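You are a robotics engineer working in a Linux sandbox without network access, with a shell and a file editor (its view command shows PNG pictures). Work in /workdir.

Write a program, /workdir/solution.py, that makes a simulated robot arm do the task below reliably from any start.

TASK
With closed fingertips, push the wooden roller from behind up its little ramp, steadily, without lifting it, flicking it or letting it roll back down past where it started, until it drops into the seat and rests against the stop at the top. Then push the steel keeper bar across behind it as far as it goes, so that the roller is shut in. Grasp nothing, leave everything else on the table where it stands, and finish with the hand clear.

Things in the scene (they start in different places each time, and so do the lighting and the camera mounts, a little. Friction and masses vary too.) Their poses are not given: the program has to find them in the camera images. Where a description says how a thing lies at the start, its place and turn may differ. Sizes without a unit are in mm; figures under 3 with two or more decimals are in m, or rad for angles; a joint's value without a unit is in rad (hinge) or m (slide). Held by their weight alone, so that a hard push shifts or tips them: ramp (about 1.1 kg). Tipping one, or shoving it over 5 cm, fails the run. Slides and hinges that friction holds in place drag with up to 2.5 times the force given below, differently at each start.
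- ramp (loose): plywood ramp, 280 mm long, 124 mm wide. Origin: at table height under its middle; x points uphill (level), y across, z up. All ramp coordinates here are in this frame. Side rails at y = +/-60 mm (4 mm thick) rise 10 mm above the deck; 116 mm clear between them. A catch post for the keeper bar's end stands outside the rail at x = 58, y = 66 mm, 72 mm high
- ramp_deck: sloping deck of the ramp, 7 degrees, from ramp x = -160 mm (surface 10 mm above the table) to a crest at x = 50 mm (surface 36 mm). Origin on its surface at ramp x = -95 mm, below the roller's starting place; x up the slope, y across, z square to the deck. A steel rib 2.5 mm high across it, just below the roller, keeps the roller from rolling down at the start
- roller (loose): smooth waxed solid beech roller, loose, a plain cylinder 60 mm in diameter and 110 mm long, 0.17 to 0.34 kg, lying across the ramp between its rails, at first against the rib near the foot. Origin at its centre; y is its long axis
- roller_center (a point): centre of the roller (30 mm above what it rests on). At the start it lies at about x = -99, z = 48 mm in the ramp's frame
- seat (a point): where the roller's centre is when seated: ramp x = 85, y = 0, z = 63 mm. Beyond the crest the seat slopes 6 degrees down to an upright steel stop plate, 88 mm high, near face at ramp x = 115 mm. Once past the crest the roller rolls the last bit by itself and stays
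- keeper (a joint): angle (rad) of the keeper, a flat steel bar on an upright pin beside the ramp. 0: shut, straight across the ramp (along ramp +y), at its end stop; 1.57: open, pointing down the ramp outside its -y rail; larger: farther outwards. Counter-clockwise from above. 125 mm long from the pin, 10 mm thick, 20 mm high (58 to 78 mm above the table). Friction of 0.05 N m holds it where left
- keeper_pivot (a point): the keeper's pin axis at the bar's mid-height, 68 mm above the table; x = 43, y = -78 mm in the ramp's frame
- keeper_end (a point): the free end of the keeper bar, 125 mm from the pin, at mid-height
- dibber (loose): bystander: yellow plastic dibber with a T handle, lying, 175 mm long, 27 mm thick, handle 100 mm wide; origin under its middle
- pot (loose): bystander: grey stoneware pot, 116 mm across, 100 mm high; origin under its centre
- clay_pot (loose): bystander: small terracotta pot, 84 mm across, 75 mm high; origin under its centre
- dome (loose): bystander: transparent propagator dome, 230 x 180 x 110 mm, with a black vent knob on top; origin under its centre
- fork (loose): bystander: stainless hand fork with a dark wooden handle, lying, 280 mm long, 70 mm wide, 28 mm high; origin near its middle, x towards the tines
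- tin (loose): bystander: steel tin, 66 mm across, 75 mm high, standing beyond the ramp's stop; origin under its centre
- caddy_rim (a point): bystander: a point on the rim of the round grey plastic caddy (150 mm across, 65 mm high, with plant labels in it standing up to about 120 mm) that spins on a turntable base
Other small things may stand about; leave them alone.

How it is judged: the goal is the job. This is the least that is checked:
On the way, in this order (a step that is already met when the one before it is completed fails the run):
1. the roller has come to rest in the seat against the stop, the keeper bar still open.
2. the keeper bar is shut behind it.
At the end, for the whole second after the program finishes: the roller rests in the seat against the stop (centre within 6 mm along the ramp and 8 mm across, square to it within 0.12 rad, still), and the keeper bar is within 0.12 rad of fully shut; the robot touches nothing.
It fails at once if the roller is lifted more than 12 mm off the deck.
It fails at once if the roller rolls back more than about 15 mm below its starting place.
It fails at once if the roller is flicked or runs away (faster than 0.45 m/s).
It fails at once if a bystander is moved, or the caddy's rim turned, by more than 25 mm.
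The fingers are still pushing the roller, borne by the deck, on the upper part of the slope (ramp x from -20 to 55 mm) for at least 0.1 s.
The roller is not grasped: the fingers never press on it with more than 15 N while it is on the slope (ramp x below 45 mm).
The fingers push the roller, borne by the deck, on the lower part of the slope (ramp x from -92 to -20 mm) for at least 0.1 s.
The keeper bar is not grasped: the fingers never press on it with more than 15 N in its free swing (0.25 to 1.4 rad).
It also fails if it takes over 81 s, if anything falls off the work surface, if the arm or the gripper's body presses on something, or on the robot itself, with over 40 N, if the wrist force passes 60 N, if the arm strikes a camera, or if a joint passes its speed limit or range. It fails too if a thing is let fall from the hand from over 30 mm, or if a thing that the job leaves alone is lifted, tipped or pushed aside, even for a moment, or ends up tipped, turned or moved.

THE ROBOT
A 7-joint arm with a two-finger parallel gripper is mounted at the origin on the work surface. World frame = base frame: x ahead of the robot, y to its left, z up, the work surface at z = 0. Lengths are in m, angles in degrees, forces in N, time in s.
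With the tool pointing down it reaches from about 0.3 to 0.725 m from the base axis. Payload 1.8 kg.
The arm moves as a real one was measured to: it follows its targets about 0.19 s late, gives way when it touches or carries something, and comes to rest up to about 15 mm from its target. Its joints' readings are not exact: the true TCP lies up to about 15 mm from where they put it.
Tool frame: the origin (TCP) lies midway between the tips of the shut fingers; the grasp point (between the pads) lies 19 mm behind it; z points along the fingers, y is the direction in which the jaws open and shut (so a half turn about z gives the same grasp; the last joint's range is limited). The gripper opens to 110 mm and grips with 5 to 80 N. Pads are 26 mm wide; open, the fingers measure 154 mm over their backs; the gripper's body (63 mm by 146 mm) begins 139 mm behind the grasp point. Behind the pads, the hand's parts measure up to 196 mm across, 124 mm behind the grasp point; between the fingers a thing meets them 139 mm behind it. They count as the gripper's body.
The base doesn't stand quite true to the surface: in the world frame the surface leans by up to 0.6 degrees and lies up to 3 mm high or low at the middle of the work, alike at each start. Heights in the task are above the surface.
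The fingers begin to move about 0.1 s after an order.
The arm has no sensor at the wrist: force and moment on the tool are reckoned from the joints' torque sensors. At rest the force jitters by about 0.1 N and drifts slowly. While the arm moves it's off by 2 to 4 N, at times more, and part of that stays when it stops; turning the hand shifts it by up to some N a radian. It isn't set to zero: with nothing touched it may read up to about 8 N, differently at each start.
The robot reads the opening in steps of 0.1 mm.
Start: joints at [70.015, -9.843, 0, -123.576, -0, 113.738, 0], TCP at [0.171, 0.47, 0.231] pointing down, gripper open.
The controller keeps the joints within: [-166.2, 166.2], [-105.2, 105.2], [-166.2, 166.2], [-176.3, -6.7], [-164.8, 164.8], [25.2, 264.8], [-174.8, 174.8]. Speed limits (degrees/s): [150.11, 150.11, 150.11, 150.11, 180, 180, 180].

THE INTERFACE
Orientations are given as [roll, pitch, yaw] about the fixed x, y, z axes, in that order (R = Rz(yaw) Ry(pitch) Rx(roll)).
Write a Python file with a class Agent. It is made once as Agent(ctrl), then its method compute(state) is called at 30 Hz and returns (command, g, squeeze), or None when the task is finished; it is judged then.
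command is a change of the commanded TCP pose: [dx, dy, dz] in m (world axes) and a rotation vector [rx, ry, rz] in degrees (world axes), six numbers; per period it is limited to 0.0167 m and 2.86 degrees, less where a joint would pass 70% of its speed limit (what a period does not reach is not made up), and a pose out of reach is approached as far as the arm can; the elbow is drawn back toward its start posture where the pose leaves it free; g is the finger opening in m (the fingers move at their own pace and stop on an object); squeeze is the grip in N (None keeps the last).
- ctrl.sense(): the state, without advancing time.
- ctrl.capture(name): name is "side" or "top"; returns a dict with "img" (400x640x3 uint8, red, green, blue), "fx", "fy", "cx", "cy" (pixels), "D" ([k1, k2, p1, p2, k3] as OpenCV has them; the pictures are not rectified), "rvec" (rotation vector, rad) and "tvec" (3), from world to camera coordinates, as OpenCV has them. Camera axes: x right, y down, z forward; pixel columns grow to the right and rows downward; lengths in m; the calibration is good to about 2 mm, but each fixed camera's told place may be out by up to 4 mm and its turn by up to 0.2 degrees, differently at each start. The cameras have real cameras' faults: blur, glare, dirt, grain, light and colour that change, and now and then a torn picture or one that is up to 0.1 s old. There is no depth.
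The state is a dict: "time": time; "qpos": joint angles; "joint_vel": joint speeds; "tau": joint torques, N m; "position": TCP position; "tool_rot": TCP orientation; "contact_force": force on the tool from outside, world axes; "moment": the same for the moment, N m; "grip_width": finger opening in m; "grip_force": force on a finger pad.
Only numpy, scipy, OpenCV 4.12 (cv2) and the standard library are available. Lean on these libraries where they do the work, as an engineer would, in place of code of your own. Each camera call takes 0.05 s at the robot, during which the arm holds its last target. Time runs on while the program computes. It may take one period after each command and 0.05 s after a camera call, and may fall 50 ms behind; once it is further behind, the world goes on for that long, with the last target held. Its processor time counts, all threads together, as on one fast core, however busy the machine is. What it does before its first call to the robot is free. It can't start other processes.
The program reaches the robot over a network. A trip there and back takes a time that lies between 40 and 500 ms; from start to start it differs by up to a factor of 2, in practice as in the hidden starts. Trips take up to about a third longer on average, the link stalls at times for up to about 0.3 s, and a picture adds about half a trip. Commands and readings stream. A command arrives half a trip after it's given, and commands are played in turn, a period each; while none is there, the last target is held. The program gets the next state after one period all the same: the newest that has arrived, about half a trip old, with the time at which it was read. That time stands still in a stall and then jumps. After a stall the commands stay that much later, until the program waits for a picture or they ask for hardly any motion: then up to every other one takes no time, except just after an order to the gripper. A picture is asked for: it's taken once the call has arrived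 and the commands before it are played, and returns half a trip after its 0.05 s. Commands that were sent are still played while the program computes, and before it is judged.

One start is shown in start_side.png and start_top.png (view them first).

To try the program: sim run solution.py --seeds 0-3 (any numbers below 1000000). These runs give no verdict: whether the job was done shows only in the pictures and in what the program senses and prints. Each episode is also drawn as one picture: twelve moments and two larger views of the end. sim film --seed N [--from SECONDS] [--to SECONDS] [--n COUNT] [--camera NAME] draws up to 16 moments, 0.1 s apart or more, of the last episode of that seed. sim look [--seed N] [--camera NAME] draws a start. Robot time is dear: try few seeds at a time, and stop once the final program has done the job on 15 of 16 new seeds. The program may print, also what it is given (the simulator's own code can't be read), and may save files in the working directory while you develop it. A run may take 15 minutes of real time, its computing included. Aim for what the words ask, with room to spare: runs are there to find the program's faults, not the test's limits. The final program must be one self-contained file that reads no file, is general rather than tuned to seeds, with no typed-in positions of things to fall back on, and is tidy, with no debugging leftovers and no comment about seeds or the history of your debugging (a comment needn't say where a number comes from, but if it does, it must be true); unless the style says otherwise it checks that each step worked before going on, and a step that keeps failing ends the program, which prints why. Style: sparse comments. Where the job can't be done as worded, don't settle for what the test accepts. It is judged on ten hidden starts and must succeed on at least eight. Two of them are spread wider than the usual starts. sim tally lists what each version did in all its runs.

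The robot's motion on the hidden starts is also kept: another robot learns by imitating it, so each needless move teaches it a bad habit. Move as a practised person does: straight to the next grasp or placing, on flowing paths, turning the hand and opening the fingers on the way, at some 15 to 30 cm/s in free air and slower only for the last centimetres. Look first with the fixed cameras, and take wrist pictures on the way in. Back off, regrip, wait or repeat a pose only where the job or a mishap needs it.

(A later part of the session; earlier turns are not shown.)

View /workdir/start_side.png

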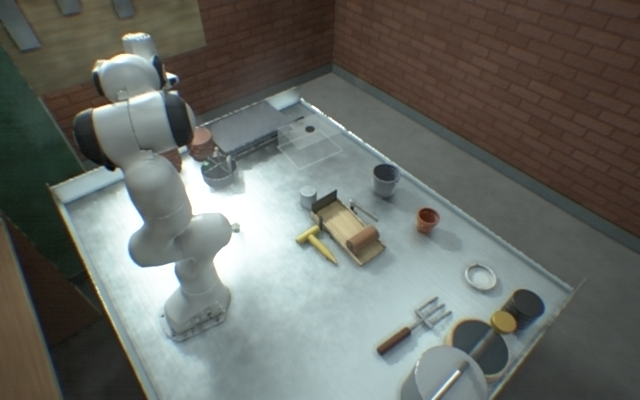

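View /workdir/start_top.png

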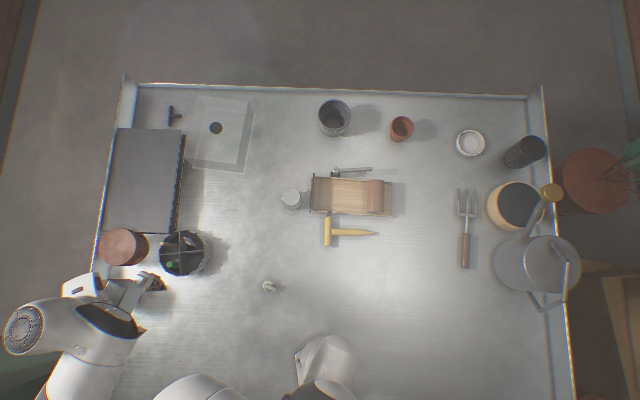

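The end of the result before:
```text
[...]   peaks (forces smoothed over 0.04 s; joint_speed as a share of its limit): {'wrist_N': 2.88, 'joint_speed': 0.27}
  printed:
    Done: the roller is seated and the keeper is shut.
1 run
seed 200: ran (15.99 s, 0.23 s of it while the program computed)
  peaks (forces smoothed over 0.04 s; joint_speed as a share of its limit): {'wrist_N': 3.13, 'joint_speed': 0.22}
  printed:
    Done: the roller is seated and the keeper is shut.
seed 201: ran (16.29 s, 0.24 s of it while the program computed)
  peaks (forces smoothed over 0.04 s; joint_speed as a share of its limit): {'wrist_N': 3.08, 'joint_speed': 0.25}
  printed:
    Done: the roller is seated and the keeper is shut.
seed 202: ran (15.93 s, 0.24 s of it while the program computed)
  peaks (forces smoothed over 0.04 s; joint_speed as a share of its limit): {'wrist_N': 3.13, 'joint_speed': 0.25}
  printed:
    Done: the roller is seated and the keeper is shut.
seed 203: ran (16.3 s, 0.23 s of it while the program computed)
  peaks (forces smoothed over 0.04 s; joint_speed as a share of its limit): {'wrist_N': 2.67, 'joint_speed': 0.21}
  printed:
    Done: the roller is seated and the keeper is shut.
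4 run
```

```bash
cd /workdir; for r in 204-207 208-211 212-215; do sim run solution.py --seeds $r | grep -v -e drawn -e printed:; done; sim tally | tail -3; python3 - <<'E'
import cv2,glob,numpy as np
T=[]
for s in range(200,216):
    im=cv2.imread(sorted(glob.glob(f'/workdir/pics/film_*_{s}.png'))[-1])[675:,600:]
    c=cv2.resize(im[150:330,235:435],None,fx=2.4,fy=2.4,interpolation=cv2.INTER_CUBIC);cv2.putText(c,str(s),(5,20),0,.7,(0,255,255),2);T.append(c)
cv2.imwrite('v.png',np.vstack([np.hstack(T[i:i+4]) for i in range(0,16,4)]))
E
```

View /workdir/v.png

```text
seed 204: ran (16.67 s, 0.27 s of it while the program computed)
  peaks (forces smoothed over 0.04 s; joint_speed as a share of its limit): {'wrist_N': 2.16, 'joint_speed': 0.21}
    Done: the roller is seated and the keeper is shut.
seed 205: ran (16.52 s, 0.25 s of it while the program computed)
  peaks (forces smoothed over 0.04 s; joint_speed as a share of its limit): {'wrist_N': 3.28, 'joint_speed': 0.21}
    Done: the roller is seated and the keeper is shut.
seed 206: ran (15.77 s, 0.23 s of it while the program computed)
  peaks (forces smoothed over 0.04 s; joint_speed as a share of its limit): {'wrist_N': 3.1, 'joint_speed': 0.27}
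    Done: the roller is seated and the keeper is shut.
seed 207: ran (16.16 s, 0.25 s of it while the program computed)
  peaks (forces smoothed over 0.04 s; joint_speed as a share of its limit): {'wrist_N': 3.31, 'joint_speed': 0.24}
    Done: the roller is seated and the keeper is shut.
4 run
seed 208: ran (16.25 s, 0.23 s of it while the program computed)
  peaks (forces smoothed over 0.04 s; joint_speed as a share of its limit): {'wrist_N': 3.19, 'joint_speed': 0.22}
    Done: the roller is seated and the keeper is shut.
seed 209: ran (15.84 s, 0.25 s of it while the program computed)
  peaks (forces smoothed over 0.04 s; joint_speed as a share of its limit): {'wrist_N': 3.06, 'joint_speed': 0.21}
    Done: the roller is seated and the keeper is shut.
seed 210: ran (16.14 s, 0.24 s of it while the program computed)
  peaks (forces smoothed over 0.04 s; joint_speed as a share of its limit): {'wrist_N': 2.69, 'joint_speed': 0.23}
    Done: the roller is seated and the keeper is shut.
seed 211: ran (16.37 s, 0.22 s of it while the program computed)
  peaks (forces smoothed over 0.04 s; joint_speed as a share of its limit): {'wrist_N': 3.55, 'joint_speed': 0.25}
    Done: the roller is seated and the keeper is shut.
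4 run
seed 212: ran (15.84 s, 0.23 s of it while the program computed)
  peaks (forces smoothed over 0.04 s; joint_speed as a share of its limit): {'wrist_N': 2.99, 'joint_speed': 0.26}
    Done: the roller is seated and the keeper is shut.
seed 213: ran (16.05 s, 0.25 s of it while the program computed)
  peaks (forces smoothed over 0.04 s; joint_speed as a share of its limit): {'wrist_N': 3.23, 'joint_speed': 0.24}
    Done: the roller is seated and the keeper is shut.
seed 214: ran (14.98 s, 0.23 s of it while the program computed)
  peaks (forces smoothed over 0.04 s; joint_speed as a share of its limit): {'wrist_N': 2.46, 'joint_speed': 0.28}
    Done: the roller is seated and the keeper is shut.
seed 215: ran (17.04 s, 0.23 s of it while the program computed)
  peaks (forces smoothed over 0.04 s; joint_speed as a share of its limit): {'wrist_N': 3.16, 'joint_speed': 0.28}
    Done: the roller is seated and the keeper is shut.
4 run
version 11, solution.py: 4 runs, on seeds 100-103; peak wrist force 3 N, highest fall 0 mm, largest shift of a thing to be left alone 0 mm
version 12, dev.py: 1 runs, on seeds 101; peak wrist force 2 N, highest fall 0 mm, largest shift of a thing to be left alone 0 mm
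version 13, solution.py as it stands: 17 runs, on seeds 101,200-215; peak wrist force 4 N, highest fall 0 mm, largest shift of a thing to be left alone 0 mm
```

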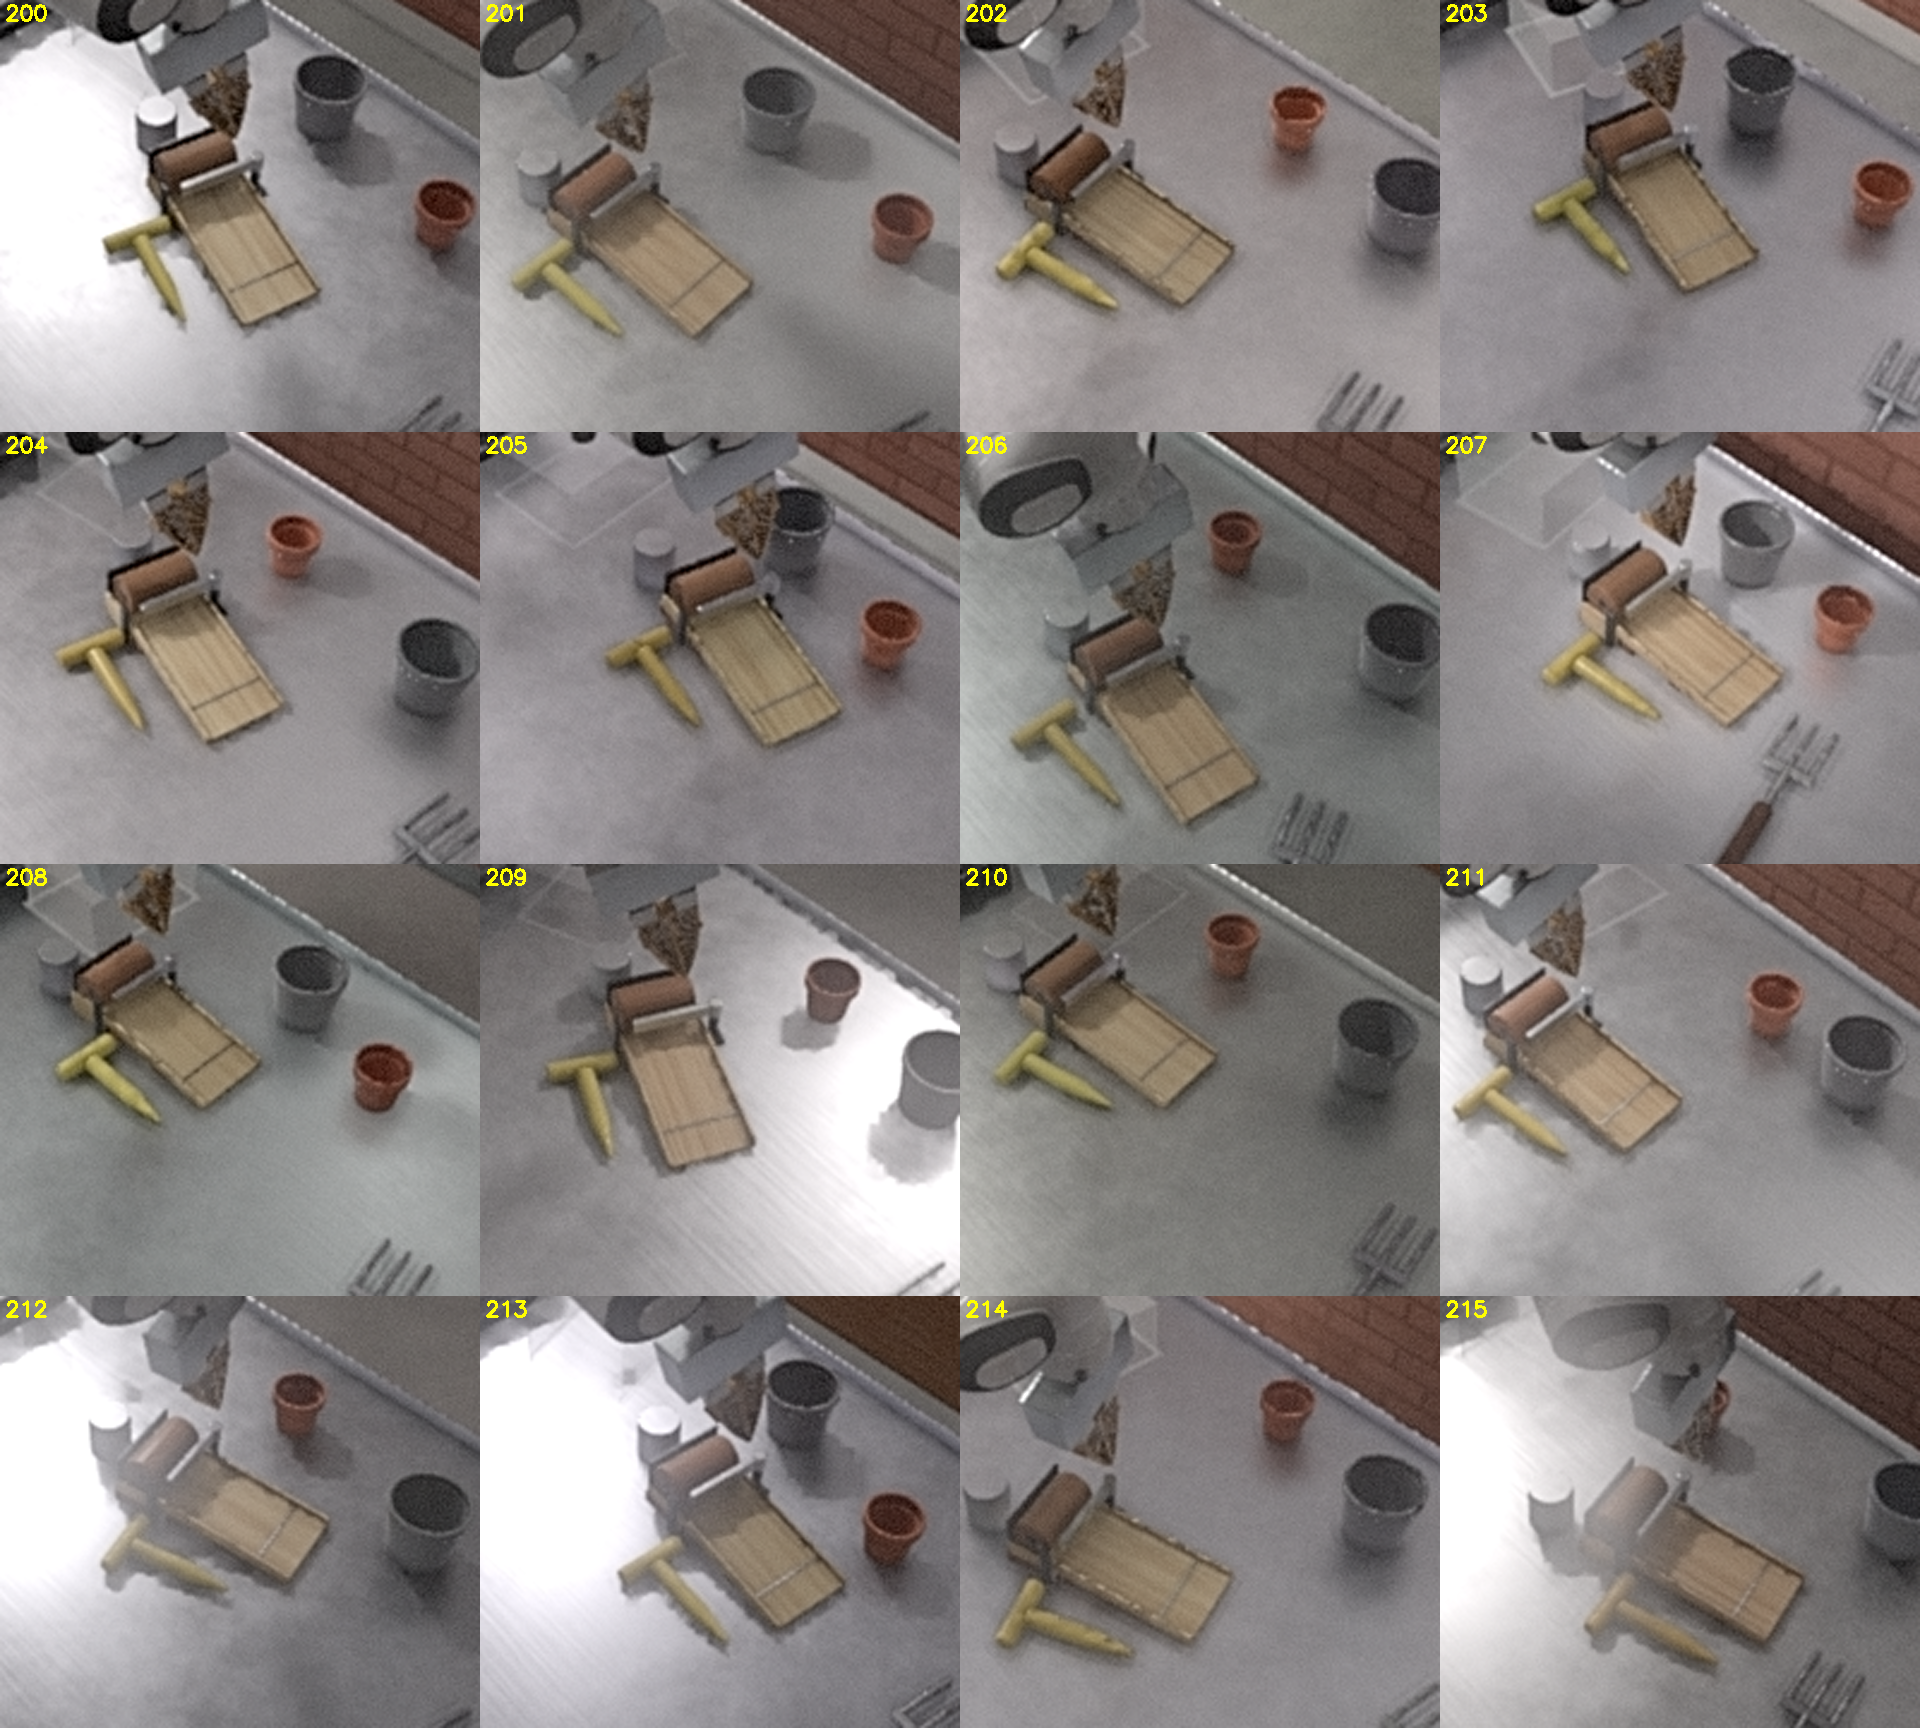

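```bash
cd /workdir; sim film --seed 214 --from 6.9 --to 8.4 --n 16 --camera side; sed -n 1,50p solution.py; grep -n "print\|open(\|seed" solution.py; wc -l solution.py; python3 -c "
import cv2,glob;f=sorted(glob.glob('/workdir/pics/part_*_214.png'))[-1];im=cv2.imread(f);print(im.shape);h,w=im.shape[0]//4,im.shape[1]//4
import numpy as np
T=[cv2.resize(im[i*h+int(h*.38):i*h+int(h*.68),j*w+int(w*.38):j*w+int(w*.63)],(480,432),interpolation=cv2.INTER_CUBIC) for i in range(4) for j in range(4)]
cv2.imwrite('v.png',np.vstack([np.hstack(T[i:i+4]) for i in range(0,16,4)]))"
```

View /workdir/v.png

```text
picture: /workdir/pics/part_1_214.png
"""Push the roller up its ramp into the seat, then shut the keeper bar behind it.

The ramp, the bar and the pots are found in the fixed cameras. The load on the wrist tells
when the fingers meet the roller and the bar's end stop. Lengths are in m, angles in rad.
"""
from collections import deque
from copy import copy

import cv2
import numpy as np
from scipy.interpolate import BPoly
from scipy.ndimage import gaussian_filter1d, median_filter
from scipy.optimize import minimize
from scipy.signal import correlate
from scipy.spatial.transform import Rotation

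cv2.setNumThreads(1)

# Geometry in the ramp's frame.
FOOT_X, CREST_X, STOP_X, END_X = -0.160, 0.050, 0.115, 0.120
HALF_WIDTH, RAIL_HEIGHT, STOP_TOP = 0.062, 0.010, 0.088
ROLLER_R, ROLLER_HALF = 0.030, 0.055
ROLLER_START_X, SEAT_X = -0.099, 0.085
PIVOT = np.array([0.043, -0.078, 0.068])
BAR_LENGTH, BAR_HALF_THICK, BAR_HALF_HEIGHT = 0.125, 0.005, 0.010
POTS = ((0.058, 0.100), (0.042, 0.075))  # rim radius, height

# The shut fingers are a wedge; its flat side faces uphill.
FINGER_HALF_WIDTH, TIP_HALF_THICK, WEDGE_ANGLE = 0.013, 0.003, np.radians(20)
LEAN = np.radians(15)  # at the keeper the hand leans away from the pots, which also adds reach
PUSH_HEIGHT = 0.020  # fingertips over the deck
SWEEP_Z, BAR_TOP = 0.056, PIVOT[2] + BAR_HALF_HEIGHT
# From the fingertips to the edge of the wedge that bears on the bar.
CORNER = np.array([FINGER_HALF_WIDTH, TIP_HALF_THICK + (BAR_TOP - SWEEP_Z) * np.tan(WEDGE_ANGLE + LEAN), 0])
# That edge works far out on the bar and slips inwards, which twists the loose ramp least.
ENTRY_RADIUS, SHUT_RADIUS = 0.115, 0.095
BAR_ALLOWANCE = 0.007  # the fingers tend to be this much nearer the open bar than they read

PERIOD = 1 / 30
AIR_SPEED, HOP_SPEED, DESCENT_SPEED = 0.29, 0.22, 0.12
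PUSH_SPEED, SWEEP_SPEED, TOUCH_SPEED, CREEP_SPEED = 0.07, 0.12, 0.04, 0.012
ACCELERATION = 0.5
LEVER = 0.3  # moment on the wrist per newton at the fingertips
TOUCH_FORCE, STOP_FORCE, LANDING_FORCE, JAM_FORCE = 0.5, 0.8, 4.0, 6.5  # N
TRIES = 3

# Columns of a reading, in the ramp's frame. LOAD is the uphill push reckoned from the moment,
# which is mostly steadier than PUSH, the same from the force.
X, LOAD, PUSH, UP = range(4)

414:            print("Stopped:", failure)
468:                    print("Done: the roller is seated and the keeper is shut.")
578 solution.py
(900, 1200, 3)
```

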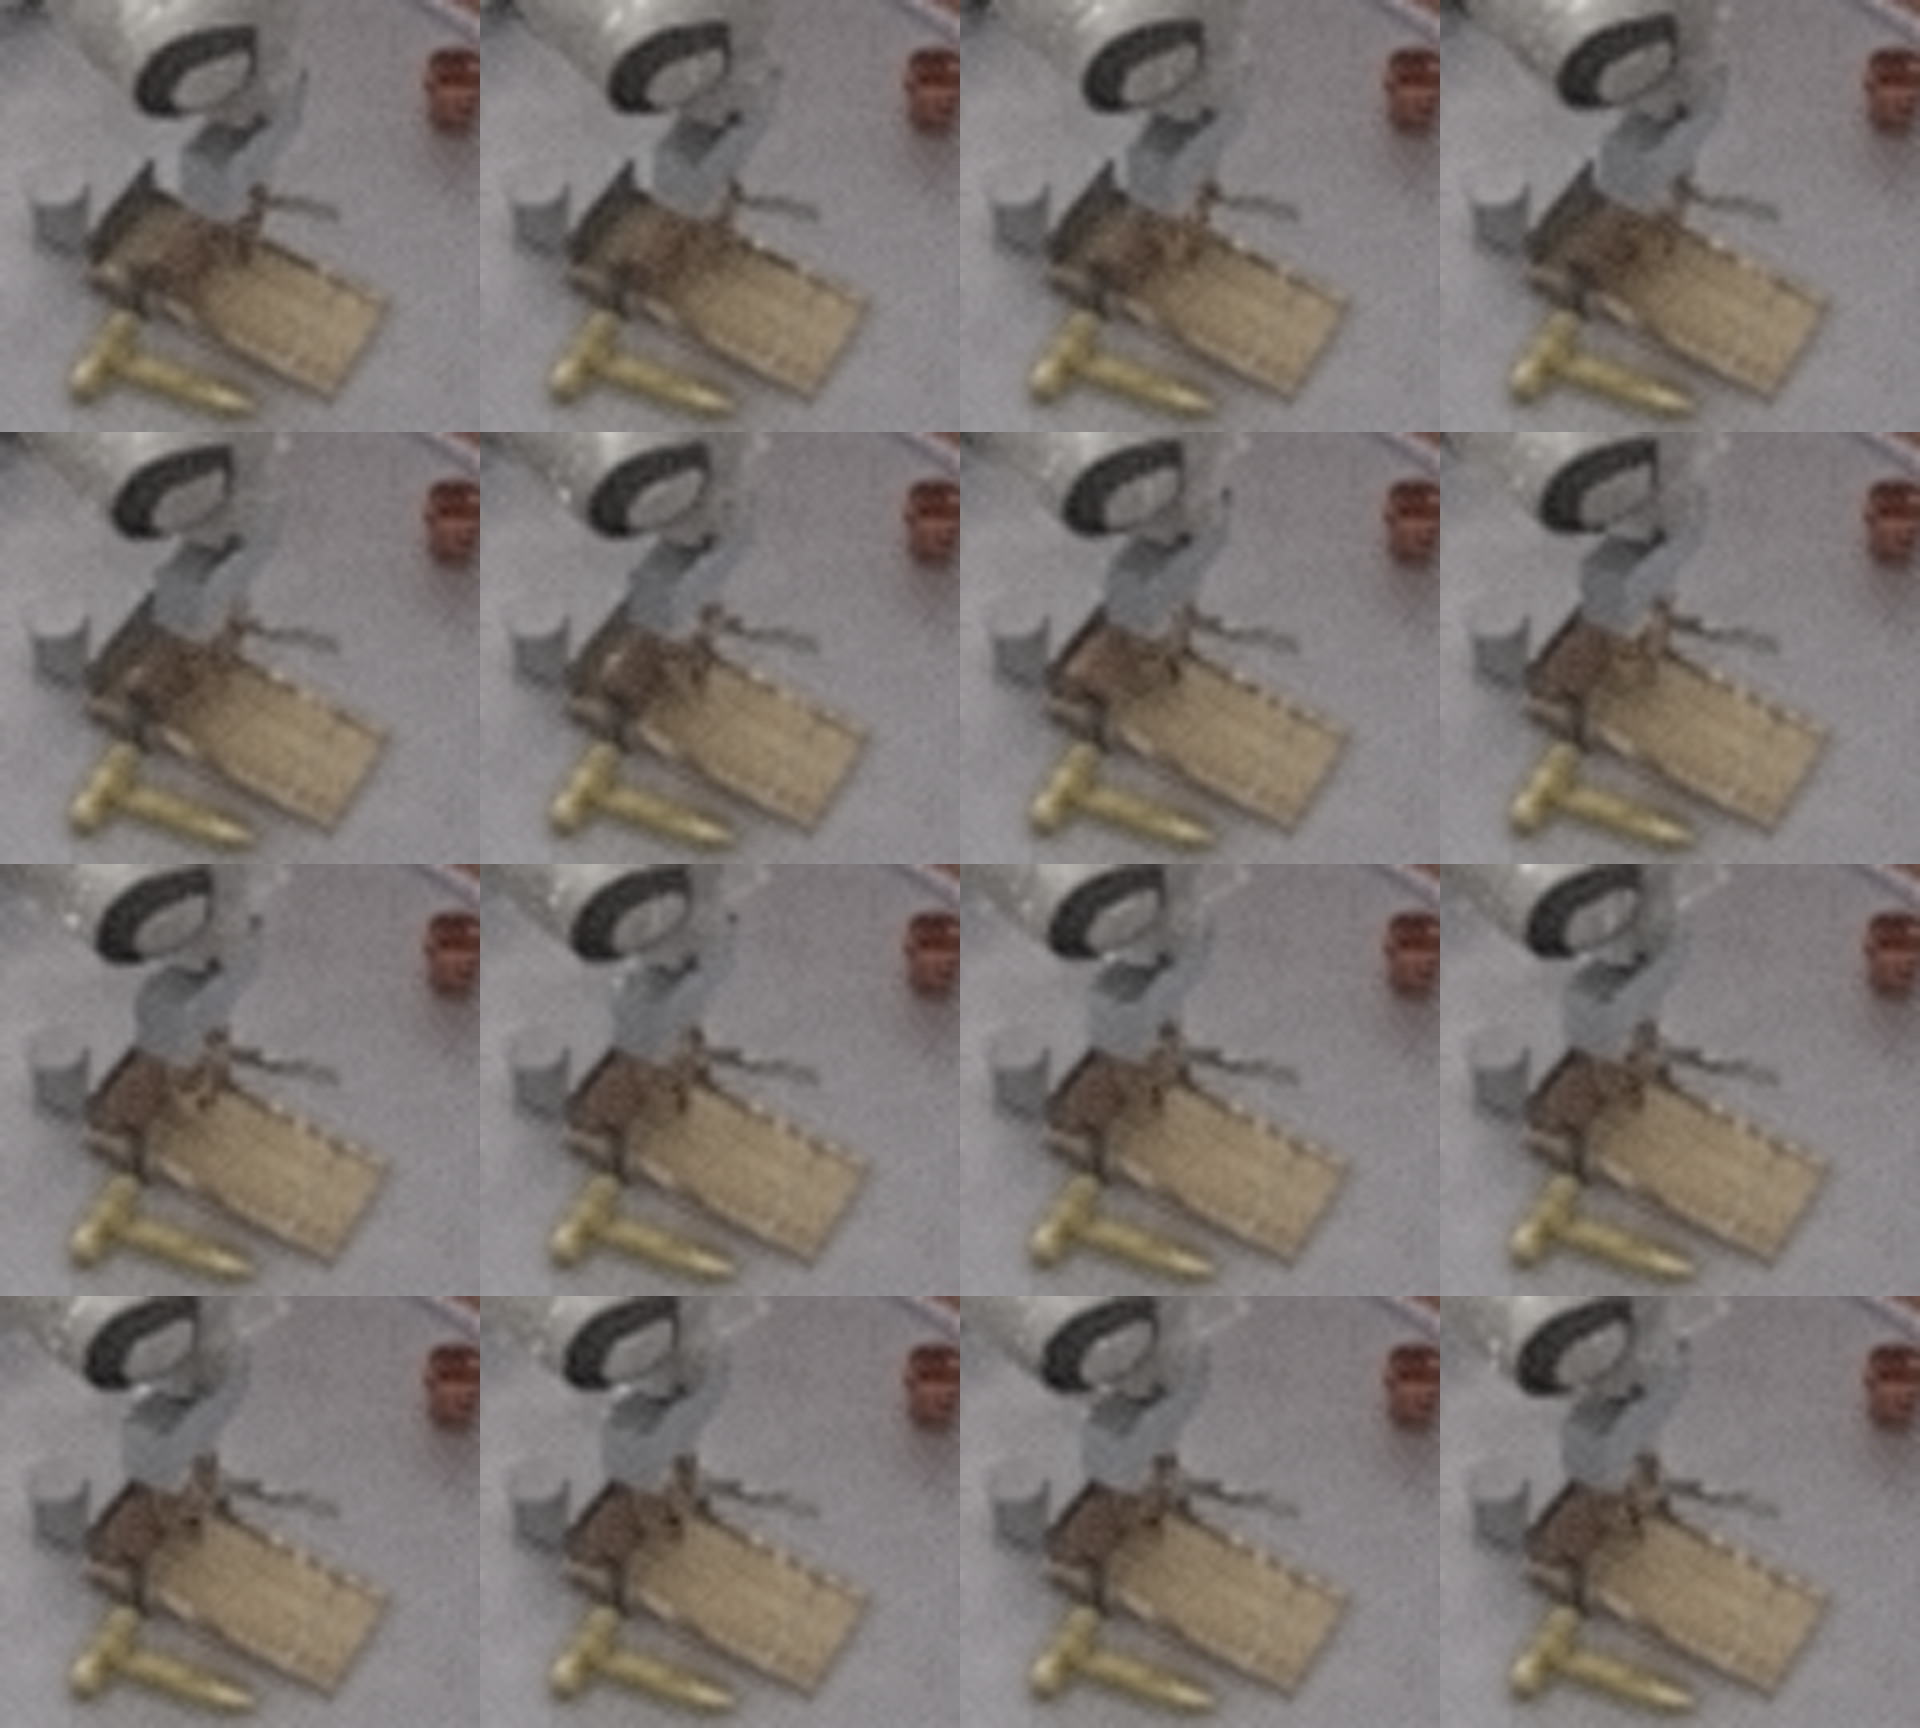

